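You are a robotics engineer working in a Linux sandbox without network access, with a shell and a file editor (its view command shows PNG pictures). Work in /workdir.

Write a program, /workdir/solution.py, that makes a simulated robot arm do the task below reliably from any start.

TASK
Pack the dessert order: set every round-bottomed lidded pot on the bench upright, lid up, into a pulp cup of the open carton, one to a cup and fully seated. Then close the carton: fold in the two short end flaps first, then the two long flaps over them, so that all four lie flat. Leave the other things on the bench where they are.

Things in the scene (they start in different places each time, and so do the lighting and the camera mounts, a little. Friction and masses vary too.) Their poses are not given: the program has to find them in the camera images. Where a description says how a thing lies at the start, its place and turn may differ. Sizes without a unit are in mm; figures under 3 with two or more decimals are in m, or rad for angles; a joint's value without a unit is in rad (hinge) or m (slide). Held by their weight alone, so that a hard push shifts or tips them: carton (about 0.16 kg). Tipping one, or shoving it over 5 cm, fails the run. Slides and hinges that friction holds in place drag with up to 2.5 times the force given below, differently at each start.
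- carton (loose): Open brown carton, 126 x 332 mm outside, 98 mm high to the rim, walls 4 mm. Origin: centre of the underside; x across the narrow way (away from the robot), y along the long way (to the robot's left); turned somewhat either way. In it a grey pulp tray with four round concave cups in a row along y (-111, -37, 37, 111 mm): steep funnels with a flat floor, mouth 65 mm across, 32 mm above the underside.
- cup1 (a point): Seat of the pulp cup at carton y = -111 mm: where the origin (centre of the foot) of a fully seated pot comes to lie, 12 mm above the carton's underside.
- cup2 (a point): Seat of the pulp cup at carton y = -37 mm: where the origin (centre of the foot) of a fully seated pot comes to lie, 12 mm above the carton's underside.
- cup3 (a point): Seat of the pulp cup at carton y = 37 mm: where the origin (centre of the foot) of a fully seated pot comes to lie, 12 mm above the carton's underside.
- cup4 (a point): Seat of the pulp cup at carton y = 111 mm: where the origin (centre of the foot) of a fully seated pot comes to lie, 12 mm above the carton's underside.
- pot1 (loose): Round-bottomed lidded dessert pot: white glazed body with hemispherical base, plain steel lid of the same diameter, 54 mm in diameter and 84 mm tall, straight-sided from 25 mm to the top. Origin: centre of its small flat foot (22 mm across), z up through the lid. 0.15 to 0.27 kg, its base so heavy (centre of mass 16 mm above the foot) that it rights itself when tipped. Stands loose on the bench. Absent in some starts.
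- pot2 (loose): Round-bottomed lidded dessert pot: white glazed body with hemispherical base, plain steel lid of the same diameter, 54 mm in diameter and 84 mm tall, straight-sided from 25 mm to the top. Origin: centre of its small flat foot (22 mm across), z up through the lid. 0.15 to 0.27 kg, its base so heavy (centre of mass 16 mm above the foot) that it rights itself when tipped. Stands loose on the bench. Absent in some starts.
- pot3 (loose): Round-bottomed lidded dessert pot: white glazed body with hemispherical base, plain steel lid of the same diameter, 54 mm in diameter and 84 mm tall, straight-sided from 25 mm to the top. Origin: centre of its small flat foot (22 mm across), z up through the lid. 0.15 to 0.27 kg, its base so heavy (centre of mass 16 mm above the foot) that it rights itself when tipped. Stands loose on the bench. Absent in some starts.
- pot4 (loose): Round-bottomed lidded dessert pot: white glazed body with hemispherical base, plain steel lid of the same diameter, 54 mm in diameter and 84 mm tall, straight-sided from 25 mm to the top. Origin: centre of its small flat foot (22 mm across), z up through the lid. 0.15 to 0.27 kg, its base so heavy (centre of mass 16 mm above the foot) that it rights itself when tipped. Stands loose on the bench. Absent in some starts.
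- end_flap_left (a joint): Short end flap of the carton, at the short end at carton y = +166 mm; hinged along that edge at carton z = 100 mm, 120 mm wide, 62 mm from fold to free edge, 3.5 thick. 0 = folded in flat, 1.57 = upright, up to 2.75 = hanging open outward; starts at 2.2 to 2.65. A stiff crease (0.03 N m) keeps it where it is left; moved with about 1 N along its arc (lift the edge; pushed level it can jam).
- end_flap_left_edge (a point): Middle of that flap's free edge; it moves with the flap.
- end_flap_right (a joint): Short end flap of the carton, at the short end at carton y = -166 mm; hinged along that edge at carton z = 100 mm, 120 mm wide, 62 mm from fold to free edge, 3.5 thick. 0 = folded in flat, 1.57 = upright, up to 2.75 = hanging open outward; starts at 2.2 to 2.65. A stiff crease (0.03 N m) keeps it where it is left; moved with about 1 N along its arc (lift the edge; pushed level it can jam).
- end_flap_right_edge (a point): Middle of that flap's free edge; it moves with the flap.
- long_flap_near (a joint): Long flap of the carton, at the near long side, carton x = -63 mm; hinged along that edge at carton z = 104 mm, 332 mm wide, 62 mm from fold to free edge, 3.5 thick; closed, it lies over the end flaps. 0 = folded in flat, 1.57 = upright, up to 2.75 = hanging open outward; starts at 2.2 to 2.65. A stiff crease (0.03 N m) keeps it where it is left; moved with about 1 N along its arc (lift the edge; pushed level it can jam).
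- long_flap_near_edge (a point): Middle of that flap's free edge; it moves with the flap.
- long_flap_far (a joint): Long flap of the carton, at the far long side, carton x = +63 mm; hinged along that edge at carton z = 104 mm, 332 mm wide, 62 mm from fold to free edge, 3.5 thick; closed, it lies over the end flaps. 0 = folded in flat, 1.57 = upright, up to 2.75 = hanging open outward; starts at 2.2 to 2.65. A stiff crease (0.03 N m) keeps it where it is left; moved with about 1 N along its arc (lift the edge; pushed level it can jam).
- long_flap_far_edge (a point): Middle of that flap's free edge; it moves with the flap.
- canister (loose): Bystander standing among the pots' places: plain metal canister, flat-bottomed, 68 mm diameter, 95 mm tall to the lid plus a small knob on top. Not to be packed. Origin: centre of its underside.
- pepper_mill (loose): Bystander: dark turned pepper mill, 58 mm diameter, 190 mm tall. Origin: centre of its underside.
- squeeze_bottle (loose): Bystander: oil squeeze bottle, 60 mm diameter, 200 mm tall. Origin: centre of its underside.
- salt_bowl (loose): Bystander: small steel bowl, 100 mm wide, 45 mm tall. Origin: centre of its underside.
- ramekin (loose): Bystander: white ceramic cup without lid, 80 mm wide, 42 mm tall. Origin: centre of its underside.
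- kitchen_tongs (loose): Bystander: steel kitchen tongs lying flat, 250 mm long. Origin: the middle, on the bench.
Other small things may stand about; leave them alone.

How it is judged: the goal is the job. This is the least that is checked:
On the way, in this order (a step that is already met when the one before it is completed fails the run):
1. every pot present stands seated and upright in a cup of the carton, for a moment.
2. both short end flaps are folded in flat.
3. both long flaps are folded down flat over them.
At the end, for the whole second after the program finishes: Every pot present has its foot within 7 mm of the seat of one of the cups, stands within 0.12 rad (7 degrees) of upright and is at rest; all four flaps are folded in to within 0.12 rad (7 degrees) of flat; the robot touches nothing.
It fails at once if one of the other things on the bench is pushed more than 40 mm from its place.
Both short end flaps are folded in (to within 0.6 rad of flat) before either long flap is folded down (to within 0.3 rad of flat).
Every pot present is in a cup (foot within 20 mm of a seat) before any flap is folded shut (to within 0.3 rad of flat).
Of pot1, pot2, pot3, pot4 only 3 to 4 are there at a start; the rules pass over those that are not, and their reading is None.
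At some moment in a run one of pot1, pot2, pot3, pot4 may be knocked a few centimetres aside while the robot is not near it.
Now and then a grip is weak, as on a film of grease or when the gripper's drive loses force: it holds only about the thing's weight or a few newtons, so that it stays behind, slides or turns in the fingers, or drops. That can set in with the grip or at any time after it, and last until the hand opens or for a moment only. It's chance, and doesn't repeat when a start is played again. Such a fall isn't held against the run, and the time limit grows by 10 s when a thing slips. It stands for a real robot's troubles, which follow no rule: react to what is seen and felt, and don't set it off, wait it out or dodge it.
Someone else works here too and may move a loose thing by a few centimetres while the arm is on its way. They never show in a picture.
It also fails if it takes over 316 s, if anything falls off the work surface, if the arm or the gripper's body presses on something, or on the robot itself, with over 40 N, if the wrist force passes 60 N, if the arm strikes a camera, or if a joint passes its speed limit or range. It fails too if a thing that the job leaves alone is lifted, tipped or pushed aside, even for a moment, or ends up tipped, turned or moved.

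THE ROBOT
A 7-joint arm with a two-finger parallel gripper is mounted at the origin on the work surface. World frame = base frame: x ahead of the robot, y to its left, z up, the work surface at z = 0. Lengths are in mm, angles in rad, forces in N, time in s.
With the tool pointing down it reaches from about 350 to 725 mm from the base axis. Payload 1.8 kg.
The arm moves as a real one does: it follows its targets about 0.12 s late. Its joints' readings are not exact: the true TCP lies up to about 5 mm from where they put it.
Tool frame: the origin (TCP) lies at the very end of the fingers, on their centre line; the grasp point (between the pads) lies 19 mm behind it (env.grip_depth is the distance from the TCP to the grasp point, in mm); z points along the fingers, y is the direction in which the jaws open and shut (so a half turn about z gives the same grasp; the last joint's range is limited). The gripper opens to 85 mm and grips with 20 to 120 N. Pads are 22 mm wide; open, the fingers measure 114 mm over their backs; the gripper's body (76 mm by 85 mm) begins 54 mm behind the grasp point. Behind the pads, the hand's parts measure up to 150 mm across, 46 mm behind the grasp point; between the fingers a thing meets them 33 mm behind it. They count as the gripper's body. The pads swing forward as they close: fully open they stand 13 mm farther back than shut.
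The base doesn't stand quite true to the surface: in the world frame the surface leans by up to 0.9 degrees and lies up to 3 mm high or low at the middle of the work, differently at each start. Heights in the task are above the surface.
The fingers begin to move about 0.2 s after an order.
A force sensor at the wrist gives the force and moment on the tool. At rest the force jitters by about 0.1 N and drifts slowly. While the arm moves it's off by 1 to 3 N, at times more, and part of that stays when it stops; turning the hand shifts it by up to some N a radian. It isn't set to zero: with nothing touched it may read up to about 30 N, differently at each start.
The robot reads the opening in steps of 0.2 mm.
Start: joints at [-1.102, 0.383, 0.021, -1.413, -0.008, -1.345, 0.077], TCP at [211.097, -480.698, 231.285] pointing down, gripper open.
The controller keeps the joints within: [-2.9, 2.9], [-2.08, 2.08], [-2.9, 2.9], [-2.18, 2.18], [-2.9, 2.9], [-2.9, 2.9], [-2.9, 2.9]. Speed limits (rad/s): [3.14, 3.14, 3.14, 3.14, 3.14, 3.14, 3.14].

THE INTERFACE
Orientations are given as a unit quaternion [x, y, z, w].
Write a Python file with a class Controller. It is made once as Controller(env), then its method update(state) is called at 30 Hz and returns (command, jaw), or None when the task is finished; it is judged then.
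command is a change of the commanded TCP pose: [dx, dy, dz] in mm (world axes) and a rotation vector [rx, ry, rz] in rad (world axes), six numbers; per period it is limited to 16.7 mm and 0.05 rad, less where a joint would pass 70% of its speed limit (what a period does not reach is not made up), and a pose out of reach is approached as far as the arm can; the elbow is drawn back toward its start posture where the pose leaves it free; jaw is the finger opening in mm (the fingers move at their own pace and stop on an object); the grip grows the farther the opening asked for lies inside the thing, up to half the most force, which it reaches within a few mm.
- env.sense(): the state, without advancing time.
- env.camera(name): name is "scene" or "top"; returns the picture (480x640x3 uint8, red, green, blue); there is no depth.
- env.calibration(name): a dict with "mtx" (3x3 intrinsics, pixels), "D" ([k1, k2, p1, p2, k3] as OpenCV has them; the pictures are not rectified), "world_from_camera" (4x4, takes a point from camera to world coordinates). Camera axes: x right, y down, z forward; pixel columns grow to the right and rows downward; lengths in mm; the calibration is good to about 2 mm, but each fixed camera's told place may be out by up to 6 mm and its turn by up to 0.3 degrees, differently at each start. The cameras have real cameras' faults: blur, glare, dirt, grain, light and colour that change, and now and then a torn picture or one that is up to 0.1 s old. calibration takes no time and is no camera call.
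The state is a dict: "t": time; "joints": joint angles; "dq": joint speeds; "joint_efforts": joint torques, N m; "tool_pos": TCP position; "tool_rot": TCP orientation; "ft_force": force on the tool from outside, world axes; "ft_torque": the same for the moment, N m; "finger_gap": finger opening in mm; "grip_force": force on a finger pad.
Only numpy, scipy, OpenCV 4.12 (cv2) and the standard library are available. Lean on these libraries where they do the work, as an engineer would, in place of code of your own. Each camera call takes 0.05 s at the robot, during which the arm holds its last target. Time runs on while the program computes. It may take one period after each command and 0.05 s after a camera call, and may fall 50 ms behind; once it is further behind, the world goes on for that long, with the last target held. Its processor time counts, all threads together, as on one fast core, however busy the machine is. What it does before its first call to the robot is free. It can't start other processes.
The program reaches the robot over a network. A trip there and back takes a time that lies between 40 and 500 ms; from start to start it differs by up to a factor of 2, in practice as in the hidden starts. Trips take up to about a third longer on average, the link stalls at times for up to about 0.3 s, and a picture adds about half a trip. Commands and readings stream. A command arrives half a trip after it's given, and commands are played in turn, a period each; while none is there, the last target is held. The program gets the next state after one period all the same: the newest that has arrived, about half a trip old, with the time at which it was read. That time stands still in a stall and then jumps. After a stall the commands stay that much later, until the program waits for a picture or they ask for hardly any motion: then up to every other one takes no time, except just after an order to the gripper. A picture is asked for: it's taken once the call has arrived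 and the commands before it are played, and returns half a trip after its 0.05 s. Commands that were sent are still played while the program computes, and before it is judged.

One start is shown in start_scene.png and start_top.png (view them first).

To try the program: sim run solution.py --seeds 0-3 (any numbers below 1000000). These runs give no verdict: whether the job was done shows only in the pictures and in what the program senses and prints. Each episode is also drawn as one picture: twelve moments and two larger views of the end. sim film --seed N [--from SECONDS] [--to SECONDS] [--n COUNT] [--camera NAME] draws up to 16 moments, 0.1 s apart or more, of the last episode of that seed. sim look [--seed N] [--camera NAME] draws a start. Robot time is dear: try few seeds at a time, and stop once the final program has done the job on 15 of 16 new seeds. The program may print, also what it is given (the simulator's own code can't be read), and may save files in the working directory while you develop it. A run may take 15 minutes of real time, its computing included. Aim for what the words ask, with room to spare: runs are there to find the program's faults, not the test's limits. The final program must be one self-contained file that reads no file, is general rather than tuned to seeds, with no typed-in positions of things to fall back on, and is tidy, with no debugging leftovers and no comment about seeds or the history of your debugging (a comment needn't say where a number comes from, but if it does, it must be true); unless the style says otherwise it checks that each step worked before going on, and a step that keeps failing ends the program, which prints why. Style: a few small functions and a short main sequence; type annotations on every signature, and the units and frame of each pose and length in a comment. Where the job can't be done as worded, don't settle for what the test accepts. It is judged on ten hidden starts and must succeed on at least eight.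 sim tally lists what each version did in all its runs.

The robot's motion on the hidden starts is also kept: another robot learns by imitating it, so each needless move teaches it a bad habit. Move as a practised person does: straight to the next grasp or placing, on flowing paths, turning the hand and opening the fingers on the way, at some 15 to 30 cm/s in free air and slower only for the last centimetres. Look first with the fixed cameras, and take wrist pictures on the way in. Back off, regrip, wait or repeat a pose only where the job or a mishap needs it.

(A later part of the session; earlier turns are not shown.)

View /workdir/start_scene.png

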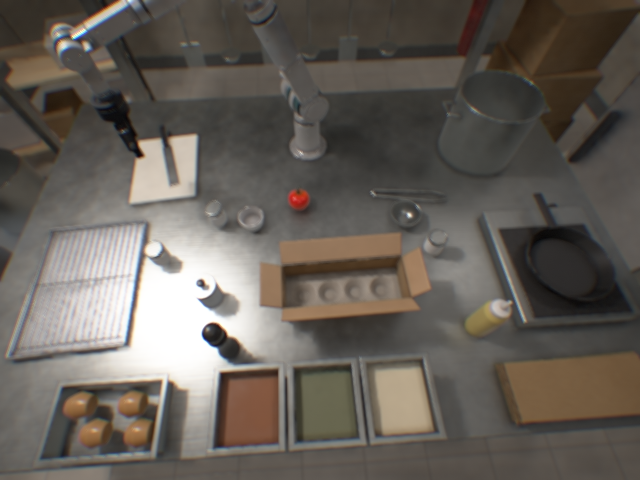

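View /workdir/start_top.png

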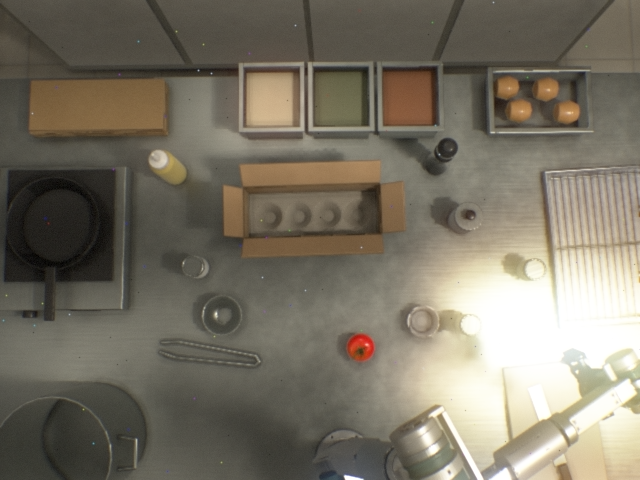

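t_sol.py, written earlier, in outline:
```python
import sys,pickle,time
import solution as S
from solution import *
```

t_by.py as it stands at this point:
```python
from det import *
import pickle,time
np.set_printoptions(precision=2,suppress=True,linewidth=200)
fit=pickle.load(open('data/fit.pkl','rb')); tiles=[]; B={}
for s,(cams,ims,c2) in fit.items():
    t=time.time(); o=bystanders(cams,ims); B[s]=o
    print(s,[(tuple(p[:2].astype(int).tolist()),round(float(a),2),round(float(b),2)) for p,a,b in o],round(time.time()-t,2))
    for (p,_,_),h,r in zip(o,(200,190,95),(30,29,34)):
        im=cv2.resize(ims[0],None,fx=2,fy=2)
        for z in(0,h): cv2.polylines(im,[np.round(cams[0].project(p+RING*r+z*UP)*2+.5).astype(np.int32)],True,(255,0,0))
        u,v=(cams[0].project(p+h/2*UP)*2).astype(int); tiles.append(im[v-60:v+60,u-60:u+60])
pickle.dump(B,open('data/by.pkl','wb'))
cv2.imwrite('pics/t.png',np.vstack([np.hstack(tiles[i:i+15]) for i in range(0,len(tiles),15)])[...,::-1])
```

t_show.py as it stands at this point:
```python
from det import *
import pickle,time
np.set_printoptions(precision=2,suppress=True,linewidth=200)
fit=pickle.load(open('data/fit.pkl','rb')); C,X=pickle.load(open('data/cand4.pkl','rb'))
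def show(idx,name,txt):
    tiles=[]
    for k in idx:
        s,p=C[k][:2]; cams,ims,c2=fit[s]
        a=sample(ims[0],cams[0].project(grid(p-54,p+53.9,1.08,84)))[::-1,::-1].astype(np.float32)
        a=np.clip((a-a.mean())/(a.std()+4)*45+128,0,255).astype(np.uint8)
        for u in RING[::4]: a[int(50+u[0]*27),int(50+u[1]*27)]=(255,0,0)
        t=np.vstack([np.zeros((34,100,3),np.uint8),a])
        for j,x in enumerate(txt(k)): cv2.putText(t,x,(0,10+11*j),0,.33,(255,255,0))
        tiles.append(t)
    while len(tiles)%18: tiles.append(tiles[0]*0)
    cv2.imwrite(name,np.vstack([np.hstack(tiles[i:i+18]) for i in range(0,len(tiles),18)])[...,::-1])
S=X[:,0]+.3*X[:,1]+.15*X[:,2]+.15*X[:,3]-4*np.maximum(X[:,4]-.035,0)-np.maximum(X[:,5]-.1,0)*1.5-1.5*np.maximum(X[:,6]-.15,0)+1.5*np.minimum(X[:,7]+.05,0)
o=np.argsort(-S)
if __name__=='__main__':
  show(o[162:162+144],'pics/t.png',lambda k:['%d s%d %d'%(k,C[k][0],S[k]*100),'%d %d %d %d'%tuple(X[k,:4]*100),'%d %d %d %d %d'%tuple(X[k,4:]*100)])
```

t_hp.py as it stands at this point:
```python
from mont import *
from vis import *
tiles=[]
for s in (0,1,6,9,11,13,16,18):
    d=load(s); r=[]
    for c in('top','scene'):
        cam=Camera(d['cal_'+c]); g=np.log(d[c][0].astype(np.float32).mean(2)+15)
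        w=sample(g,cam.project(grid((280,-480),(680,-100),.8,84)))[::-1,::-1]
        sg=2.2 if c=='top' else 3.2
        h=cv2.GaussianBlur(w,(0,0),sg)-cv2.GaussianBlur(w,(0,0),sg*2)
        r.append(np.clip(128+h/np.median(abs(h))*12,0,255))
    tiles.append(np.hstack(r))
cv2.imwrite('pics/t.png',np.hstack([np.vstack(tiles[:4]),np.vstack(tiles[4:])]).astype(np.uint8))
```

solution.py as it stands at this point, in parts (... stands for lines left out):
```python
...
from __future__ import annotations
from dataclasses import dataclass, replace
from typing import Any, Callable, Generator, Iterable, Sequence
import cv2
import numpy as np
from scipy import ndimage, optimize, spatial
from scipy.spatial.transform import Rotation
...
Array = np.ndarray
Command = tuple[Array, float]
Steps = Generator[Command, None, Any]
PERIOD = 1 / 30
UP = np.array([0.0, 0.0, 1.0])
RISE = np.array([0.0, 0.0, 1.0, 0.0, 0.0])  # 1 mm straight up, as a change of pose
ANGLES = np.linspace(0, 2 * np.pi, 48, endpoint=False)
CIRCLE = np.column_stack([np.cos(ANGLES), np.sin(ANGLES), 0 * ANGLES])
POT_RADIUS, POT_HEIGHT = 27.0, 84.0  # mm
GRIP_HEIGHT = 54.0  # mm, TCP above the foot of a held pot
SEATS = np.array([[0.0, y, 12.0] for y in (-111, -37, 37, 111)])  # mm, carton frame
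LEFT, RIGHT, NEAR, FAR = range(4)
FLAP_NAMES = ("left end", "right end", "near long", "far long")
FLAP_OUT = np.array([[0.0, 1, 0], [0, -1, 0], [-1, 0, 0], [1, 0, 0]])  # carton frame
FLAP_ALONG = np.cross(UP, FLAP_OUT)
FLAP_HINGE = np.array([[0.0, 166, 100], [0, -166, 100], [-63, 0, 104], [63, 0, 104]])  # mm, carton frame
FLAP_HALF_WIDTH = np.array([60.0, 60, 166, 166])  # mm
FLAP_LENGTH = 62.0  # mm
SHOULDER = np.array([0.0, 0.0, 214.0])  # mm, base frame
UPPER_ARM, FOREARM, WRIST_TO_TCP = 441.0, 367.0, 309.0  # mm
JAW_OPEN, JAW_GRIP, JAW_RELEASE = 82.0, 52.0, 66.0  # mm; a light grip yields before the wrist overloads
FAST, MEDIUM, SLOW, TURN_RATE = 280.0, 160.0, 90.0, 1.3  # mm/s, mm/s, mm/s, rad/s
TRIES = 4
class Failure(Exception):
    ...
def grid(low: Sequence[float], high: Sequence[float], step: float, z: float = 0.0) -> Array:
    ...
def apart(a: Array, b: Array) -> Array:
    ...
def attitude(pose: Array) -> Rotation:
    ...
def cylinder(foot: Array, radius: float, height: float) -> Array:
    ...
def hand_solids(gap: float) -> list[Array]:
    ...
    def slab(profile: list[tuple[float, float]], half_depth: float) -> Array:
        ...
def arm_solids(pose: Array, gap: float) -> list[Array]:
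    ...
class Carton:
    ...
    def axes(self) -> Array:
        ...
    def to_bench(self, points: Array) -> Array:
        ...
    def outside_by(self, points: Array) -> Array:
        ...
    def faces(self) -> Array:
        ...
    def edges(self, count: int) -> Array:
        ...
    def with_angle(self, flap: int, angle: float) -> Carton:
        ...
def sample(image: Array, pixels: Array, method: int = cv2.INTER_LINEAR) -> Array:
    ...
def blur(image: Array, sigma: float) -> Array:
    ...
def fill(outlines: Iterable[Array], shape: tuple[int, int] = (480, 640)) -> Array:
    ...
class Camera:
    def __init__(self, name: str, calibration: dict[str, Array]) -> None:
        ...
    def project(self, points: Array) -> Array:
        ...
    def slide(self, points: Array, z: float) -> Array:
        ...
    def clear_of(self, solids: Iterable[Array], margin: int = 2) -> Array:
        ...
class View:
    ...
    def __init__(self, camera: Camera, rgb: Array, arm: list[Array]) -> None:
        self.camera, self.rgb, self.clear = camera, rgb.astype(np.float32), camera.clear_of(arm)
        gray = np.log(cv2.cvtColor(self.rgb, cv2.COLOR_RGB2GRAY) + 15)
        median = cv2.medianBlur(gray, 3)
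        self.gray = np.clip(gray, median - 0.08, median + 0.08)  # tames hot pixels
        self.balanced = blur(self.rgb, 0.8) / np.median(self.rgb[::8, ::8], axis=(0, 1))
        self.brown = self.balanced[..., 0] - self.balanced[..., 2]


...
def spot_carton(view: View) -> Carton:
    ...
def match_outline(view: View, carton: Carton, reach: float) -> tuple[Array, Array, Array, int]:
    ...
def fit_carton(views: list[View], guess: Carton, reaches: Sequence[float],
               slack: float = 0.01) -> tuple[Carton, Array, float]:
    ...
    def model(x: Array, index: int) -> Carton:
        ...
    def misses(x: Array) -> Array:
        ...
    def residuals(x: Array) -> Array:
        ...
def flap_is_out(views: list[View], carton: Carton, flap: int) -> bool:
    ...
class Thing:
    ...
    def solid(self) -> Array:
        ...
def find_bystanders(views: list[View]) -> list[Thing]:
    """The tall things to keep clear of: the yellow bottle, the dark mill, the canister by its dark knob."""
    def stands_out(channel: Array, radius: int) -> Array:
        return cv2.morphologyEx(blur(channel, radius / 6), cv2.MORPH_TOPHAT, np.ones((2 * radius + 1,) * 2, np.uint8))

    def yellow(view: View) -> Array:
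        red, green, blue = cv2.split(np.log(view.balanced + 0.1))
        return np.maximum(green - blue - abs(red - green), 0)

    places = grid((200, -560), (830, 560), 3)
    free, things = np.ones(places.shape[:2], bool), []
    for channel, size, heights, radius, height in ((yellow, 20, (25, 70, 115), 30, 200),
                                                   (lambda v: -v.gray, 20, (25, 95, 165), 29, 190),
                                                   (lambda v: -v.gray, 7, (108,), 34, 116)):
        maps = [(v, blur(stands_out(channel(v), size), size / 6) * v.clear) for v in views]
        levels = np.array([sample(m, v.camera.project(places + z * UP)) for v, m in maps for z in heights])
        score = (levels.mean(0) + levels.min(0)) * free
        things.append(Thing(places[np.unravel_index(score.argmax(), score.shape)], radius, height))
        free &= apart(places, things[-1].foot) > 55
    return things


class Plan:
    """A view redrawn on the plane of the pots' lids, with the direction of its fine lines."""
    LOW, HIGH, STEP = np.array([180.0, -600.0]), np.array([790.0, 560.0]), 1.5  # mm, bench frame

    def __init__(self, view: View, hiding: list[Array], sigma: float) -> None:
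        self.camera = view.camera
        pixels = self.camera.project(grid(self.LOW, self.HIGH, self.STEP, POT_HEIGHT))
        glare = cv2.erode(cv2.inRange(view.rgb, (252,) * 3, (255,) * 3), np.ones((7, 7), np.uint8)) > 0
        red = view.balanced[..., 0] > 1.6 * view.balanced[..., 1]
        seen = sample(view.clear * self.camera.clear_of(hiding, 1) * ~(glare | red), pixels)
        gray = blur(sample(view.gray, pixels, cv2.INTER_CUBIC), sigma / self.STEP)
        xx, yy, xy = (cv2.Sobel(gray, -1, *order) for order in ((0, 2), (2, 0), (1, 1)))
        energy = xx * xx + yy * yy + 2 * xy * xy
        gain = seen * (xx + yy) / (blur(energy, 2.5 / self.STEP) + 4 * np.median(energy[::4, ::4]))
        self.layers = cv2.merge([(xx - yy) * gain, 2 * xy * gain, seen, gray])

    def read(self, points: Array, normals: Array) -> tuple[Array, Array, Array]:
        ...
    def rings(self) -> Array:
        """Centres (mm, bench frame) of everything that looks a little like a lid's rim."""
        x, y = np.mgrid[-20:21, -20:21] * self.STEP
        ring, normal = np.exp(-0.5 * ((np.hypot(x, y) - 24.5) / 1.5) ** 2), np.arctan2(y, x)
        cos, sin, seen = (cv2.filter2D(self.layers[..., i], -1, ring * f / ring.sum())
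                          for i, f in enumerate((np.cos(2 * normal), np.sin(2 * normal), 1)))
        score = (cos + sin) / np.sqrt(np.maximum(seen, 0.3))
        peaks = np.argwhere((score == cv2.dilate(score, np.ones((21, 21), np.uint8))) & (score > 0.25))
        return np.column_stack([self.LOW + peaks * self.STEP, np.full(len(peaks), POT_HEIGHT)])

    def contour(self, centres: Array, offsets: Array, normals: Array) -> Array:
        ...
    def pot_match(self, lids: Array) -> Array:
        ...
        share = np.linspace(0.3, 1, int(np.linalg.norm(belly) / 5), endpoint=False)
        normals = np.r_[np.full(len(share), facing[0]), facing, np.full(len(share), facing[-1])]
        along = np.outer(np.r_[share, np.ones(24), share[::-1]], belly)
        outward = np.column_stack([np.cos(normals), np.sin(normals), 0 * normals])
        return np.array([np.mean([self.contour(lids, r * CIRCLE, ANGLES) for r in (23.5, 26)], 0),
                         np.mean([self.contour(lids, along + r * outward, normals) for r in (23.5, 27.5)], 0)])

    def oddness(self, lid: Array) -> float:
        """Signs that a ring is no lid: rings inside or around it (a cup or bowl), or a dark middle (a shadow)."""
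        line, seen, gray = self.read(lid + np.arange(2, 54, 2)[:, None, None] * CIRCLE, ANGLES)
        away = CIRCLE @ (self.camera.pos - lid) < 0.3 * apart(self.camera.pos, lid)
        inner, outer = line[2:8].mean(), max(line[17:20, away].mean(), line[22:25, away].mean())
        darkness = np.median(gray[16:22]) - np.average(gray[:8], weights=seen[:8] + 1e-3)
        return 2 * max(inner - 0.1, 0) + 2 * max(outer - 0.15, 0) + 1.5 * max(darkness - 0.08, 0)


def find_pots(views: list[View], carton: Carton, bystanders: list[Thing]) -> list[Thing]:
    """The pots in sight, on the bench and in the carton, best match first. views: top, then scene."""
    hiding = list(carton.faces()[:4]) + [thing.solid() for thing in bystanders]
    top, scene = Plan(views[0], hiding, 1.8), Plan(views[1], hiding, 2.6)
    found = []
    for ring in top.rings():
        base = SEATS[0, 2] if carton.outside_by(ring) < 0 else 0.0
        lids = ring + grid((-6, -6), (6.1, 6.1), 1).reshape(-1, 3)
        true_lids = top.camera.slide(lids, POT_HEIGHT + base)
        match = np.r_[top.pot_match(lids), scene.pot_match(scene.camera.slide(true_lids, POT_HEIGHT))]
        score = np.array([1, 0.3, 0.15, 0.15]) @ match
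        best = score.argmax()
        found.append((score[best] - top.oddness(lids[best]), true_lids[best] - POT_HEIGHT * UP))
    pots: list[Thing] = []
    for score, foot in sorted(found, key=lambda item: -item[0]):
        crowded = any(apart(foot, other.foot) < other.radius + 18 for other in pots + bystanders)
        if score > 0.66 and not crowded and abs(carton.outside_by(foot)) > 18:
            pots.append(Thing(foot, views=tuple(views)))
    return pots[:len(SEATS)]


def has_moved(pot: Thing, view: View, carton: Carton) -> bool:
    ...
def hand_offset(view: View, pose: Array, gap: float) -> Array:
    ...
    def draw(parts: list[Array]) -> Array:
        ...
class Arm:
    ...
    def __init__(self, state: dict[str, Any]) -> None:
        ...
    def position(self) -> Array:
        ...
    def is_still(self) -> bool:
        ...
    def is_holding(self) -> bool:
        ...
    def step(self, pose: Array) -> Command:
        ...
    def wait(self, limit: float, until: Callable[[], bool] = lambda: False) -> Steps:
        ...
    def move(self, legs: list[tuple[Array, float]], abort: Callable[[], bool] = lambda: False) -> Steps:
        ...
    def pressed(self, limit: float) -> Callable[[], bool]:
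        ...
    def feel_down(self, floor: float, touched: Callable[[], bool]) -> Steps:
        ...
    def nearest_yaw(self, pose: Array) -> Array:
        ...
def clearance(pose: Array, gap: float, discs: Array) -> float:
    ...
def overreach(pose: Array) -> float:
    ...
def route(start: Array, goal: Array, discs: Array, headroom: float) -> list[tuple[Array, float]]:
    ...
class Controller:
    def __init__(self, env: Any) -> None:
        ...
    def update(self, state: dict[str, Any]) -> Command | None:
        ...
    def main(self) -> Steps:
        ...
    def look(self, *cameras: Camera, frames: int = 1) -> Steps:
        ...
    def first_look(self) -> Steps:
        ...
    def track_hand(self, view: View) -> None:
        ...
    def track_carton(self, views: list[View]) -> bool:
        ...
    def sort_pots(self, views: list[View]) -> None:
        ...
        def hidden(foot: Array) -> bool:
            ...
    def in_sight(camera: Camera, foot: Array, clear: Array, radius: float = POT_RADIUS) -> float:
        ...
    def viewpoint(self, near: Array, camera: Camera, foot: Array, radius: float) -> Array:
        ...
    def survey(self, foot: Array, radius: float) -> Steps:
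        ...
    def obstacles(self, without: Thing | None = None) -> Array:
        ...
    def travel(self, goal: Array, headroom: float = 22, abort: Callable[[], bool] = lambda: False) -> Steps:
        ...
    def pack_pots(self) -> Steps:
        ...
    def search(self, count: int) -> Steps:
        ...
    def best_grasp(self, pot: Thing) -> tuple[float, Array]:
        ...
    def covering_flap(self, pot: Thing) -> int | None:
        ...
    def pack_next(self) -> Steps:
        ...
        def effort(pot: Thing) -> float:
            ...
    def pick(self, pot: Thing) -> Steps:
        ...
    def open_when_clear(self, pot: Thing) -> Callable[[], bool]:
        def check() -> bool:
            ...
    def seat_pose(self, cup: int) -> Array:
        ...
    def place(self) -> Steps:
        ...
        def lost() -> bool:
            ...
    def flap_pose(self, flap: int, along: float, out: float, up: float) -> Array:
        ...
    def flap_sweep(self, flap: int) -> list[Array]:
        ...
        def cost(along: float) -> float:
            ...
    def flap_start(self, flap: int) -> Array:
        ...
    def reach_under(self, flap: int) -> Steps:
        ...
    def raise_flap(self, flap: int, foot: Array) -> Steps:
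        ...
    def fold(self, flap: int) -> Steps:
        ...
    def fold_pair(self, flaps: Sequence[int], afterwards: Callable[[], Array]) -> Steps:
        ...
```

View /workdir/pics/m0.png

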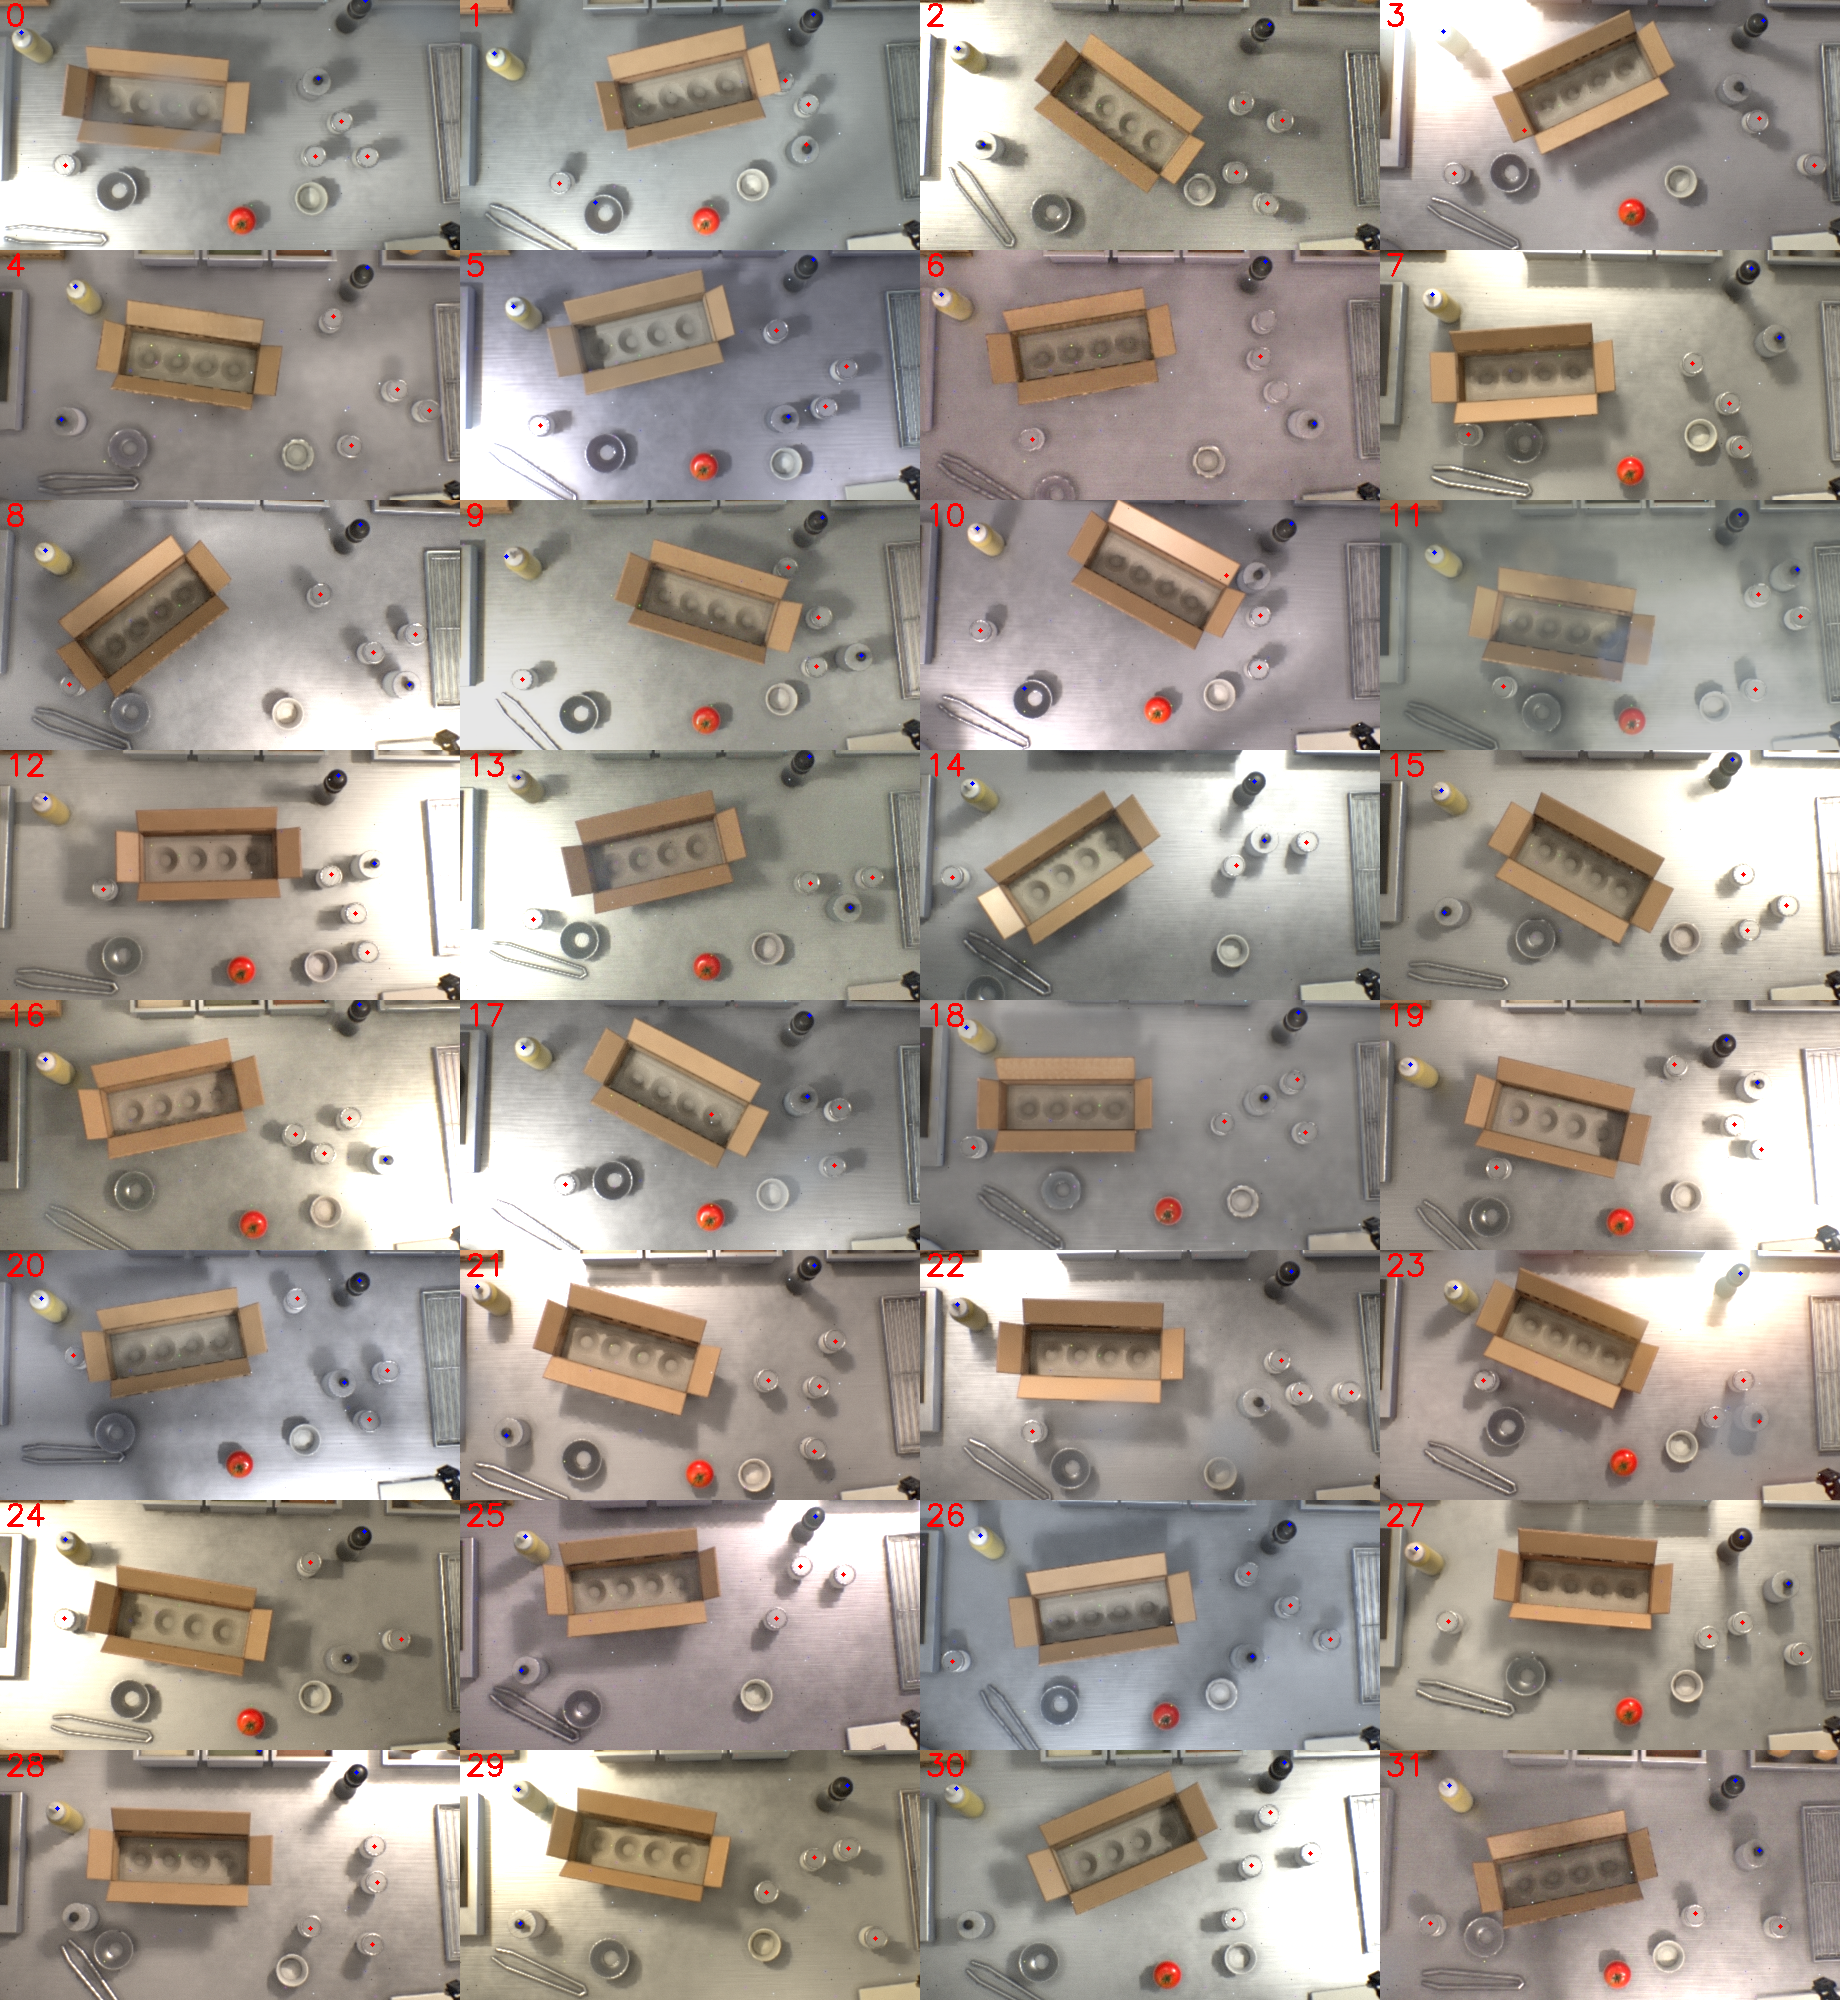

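```bash
cd /workdir; python3 - <<'E'
s=open('solution.py').read()
s=s.replace("np.log(cv2.cvtColor(self.rgb, cv2.COLOR_RGB2GRAY) + 15)","np.log(cv2.transform(self.rgb, np.full((1, 3), 1 / 3)) + 15)")
a=s.index('    def stands_out'); b=s.index('class Plan')
s=s[:a]+'''    def column(channel: Array) -> Array:
        return blur(cv2.morphologyEx(blur(channel, 3), cv2.MORPH_TOPHAT, np.ones((41, 41), np.uint8)), 3)

    def yellow(view: View) -> Array:
        red, green, blue = cv2.split(np.log(view.balanced + 0.1))
        return column(np.maximum(green - blue - abs(red - green), 0))

    def knob(view: View) -> Array:
        gray = blur(view.gray, 1.5)
        return cv2.erode(gray, cv2.circle(np.zeros((21, 21), np.uint8), (10, 10), 9, 1)) - gray

    places = grid((200, -560), (830, 560), 3)
    free, things = np.ones(places.shape[:2], bool), []
    for sign, heights, radius, height in ((yellow, (25, 70, 115), 30, 200),
                                          (lambda view: column(-view.gray), (25, 95, 165), 29, 190),
                                          (knob, (108,), 34, 116)):
        maps = [(view.camera, sign(view) * view.clear) for view in views]
        levels = np.array([sample(m, camera.project(places + z * UP)) for camera, m in maps for z in heights])
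        score = (levels.mean(0) + levels.min(0)) * free
        things.append(Thing(places[np.unravel_index(score.argmax(), score.shape)], radius, height))
        free &= apart(places, things[-1].foot) > 55
    return things


'''+s[b:]
open('solution.py','w').write(s)
E
cat > t_feat.py <<'E'
from t_sol import *
out=[]
for s in range(60):
    d,views,carton,share,bystanders,pots,T=start(s)
    hiding = list(carton.faces()[:4]) + [thing.solid() for thing in bystanders]
    top, scene = Plan(views[0], hiding, 1.8), Plan(views[1], hiding, 2.6); L=[]
    for ring in top.rings():
        base = SEATS[0, 2] if carton.outside_by(ring) < 0 else 0.0
        lids = ring + grid((-6, -6), (6.1, 6.1), 1).reshape(-1, 3)
        true_lids = top.camera.slide(lids, POT_HEIGHT + base)
        match = np.r_[top.pot_match(lids), scene.pot_match(scene.camera.slide(true_lids, POT_HEIGHT))]
        score = np.array([1, 0.3, 0.15, 0.15]) @ match; b=score.argmax(); lid=lids[b]
        line, seen, gray = top.read(lid + np.arange(2, 54, 2)[:, None, None] * CIRCLE, ANGLES)
        away = CIRCLE @ (top.camera.pos - lid) < 0.3 * apart(top.camera.pos, lid)
        inner, outer = line[2:8].mean(), max(line[17:20, away].mean(), line[22:25, away].mean())
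        darkness = np.median(gray[16:22]) - np.average(gray[:8], weights=seen[:8] + 1e-3)
        a=sample(views[0].rgb,top.camera.project(grid(lid-54,lid+53.9,1.08,84)))[::-1,::-1]
        a=np.clip((a-a.mean())/(a.std()+4)*45+128,0,255).astype(np.uint8)
        L.append((score[b]-top.oddness(lid),s,lid,np.r_[match[:,b],inner,outer,darkness,seen[11].mean(),carton.outside_by(lid)/100],a))
    K=[]
    for l in sorted(L,key=lambda l:-l[0]):
        if all(apart(l[2],k[2])>45 for k in K) and all(apart(l[2],k.foot)>k.radius+18 for k in bystanders): K.append(l)
    out+=K
    if apart(bystanders[2].foot,pickle.load(open('data/by.pkl','rb'))[s][2][0])>8: print('knob',s)
out.sort(key=lambda l:-l[0]); pickle.dump(out,open('data/feat.pkl','wb'))
E
cat > t_show2.py <<'E'
import pickle,cv2,numpy as np
out=pickle.load(open('data/feat.pkl','rb'))
def show(L):
    tiles=[]
    for S,s,lid,x,a in L:
        t=np.vstack([np.zeros((34,100,3),np.uint8),a])
        for j,q in enumerate(['s%d  %d'%(s,S*100),'%d %d %d %d'%tuple(x[:4]*100),'%d %d %d %d %d'%tuple(x[4:]*100)]): cv2.putText(t,q,(0,10+11*j),0,.33,(255,255,0))
        tiles.append(t)
    cv2.imwrite('pics/t.png',np.vstack([np.hstack(tiles[i:i+18]) for i in range(0,len(tiles),18)])[...,::-1])
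if __name__=='__main__': show(out[180:180+108])
E
OMP_NUM_THREADS=1 python3 t_feat.py; python3 t_show2.py
```

View /workdir/pics/t.png

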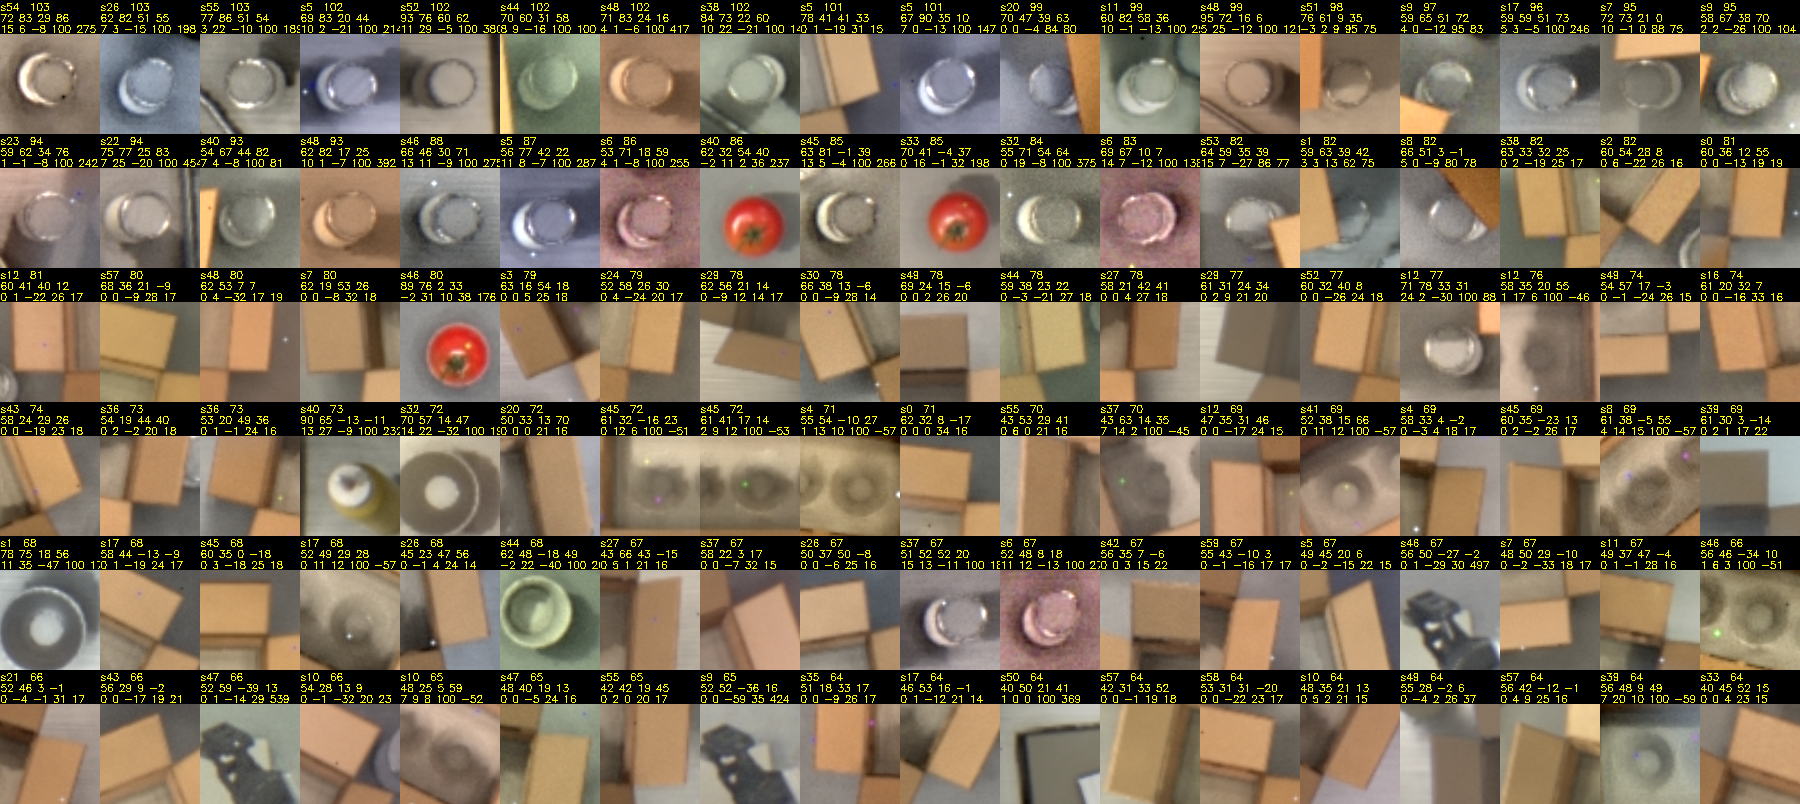

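```bash
cd /workdir; python3 - <<'E'
s=open('solution.py').read()
s=s.replace("""        red = view.balanced[..., 0] > 1.6 * view.balanced[..., 1]
""","""        red = ndimage.maximum_filter(view.balanced[..., 0] > 1.6 * view.balanced[..., 1], 9)
""")
s=s.replace("score = (cos + sin) / np.sqrt(np.maximum(seen, 0.3))","score = (cos + sin) / np.sqrt(np.maximum(seen, 0.4)) * (seen > 0.4)")
a=s.index('    def oddness'); b=s.index('def find_pots')
s=s[:a]+'''    def oddness(self, lid: Array) -> float:
        """Signs that a ring is no lid: a wider rim around it (a cup or bowl), or a dark middle (a shadow)."""
        near = lid + grid((-15, -15), (16, 16), 3).reshape(-1, 3)
        wider = max(self.contour(near, r * CIRCLE, ANGLES).max() for r in (38, 47))
        _, seen, gray = self.read(lid + np.arange(2, 46, 2)[:, None, None] * CIRCLE, ANGLES)
        darkness = np.median(gray[16:]) - np.average(gray[:8], weights=seen[:8] + 1e-3)
        return 3 * max(wider - 0.5, 0) + 1.5 * max(darkness - 0.08, 0)


'''+s[b:]
s=s.replace("lids = ring + grid((-6, -6), (6.1, 6.1), 1)","lids = ring + grid((-9, -9), (9.1, 9.1), 1.2)")
s=s.replace("abs(carton.outside_by(foot)) > 18","abs(carton.outside_by(foot)) > 23")
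open('solution.py','w').write(s)
s=open('t_feat.py').read()
s=s.replace("lids = ring + grid((-6, -6), (6.1, 6.1), 1)","lids = ring + grid((-9, -9), (9.1, 9.1), 1.2)")
s=s.replace("        darkness =","        outer=max(top.contour(lid + grid((-15, -15), (16, 16), 3).reshape(-1, 3), r * CIRCLE, ANGLES).max() for r in (38, 47))\n        darkness =")
s=s.replace("        if all(apart","        if abs(l[3][-1])>.23 and all(apart")
open('t_feat.py','w').write(s)
E
OMP_NUM_THREADS=1 python3 t_feat.py; python3 t_show2.py
```

View /workdir/pics/t.png

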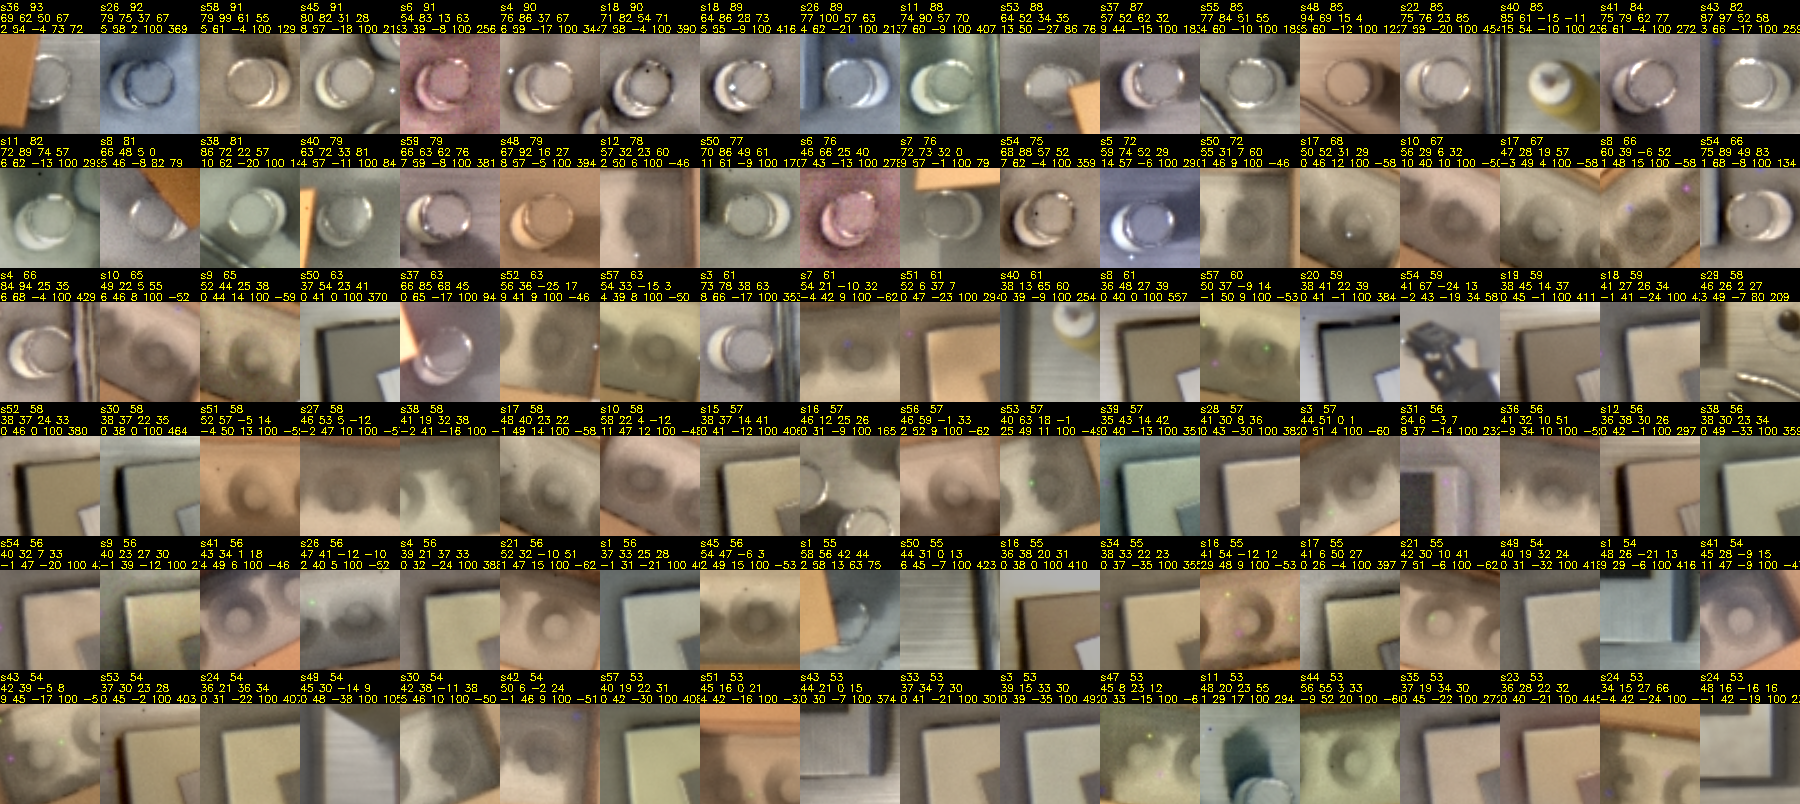

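```bash
cd /workdir; cat > t3.py <<'E'
from t_show2 import *
L=[l for l in out if l[3][:4]@[1,.3,.15,.15]>.62 and l[3][-1]>0]
L.sort(key=lambda l:-l[3][5]); L=[(l[3][:4]@[1,.3,.15,.15],)+l[1:] for l in L]
print(len(L)); show(L[54:54+18*7])
from t_sol import *
for s in range(60):
    d,views,c,share,by,pots,T=start(s)
    if not(600<by[0].foot[0]<740 and 320<by[0].foot[1]<470): print(s,by[0].foot)
E
python3 t3.py
```

View /workdir/pics/t.png

```text
380
40 [ 827. -554.    0.]
```

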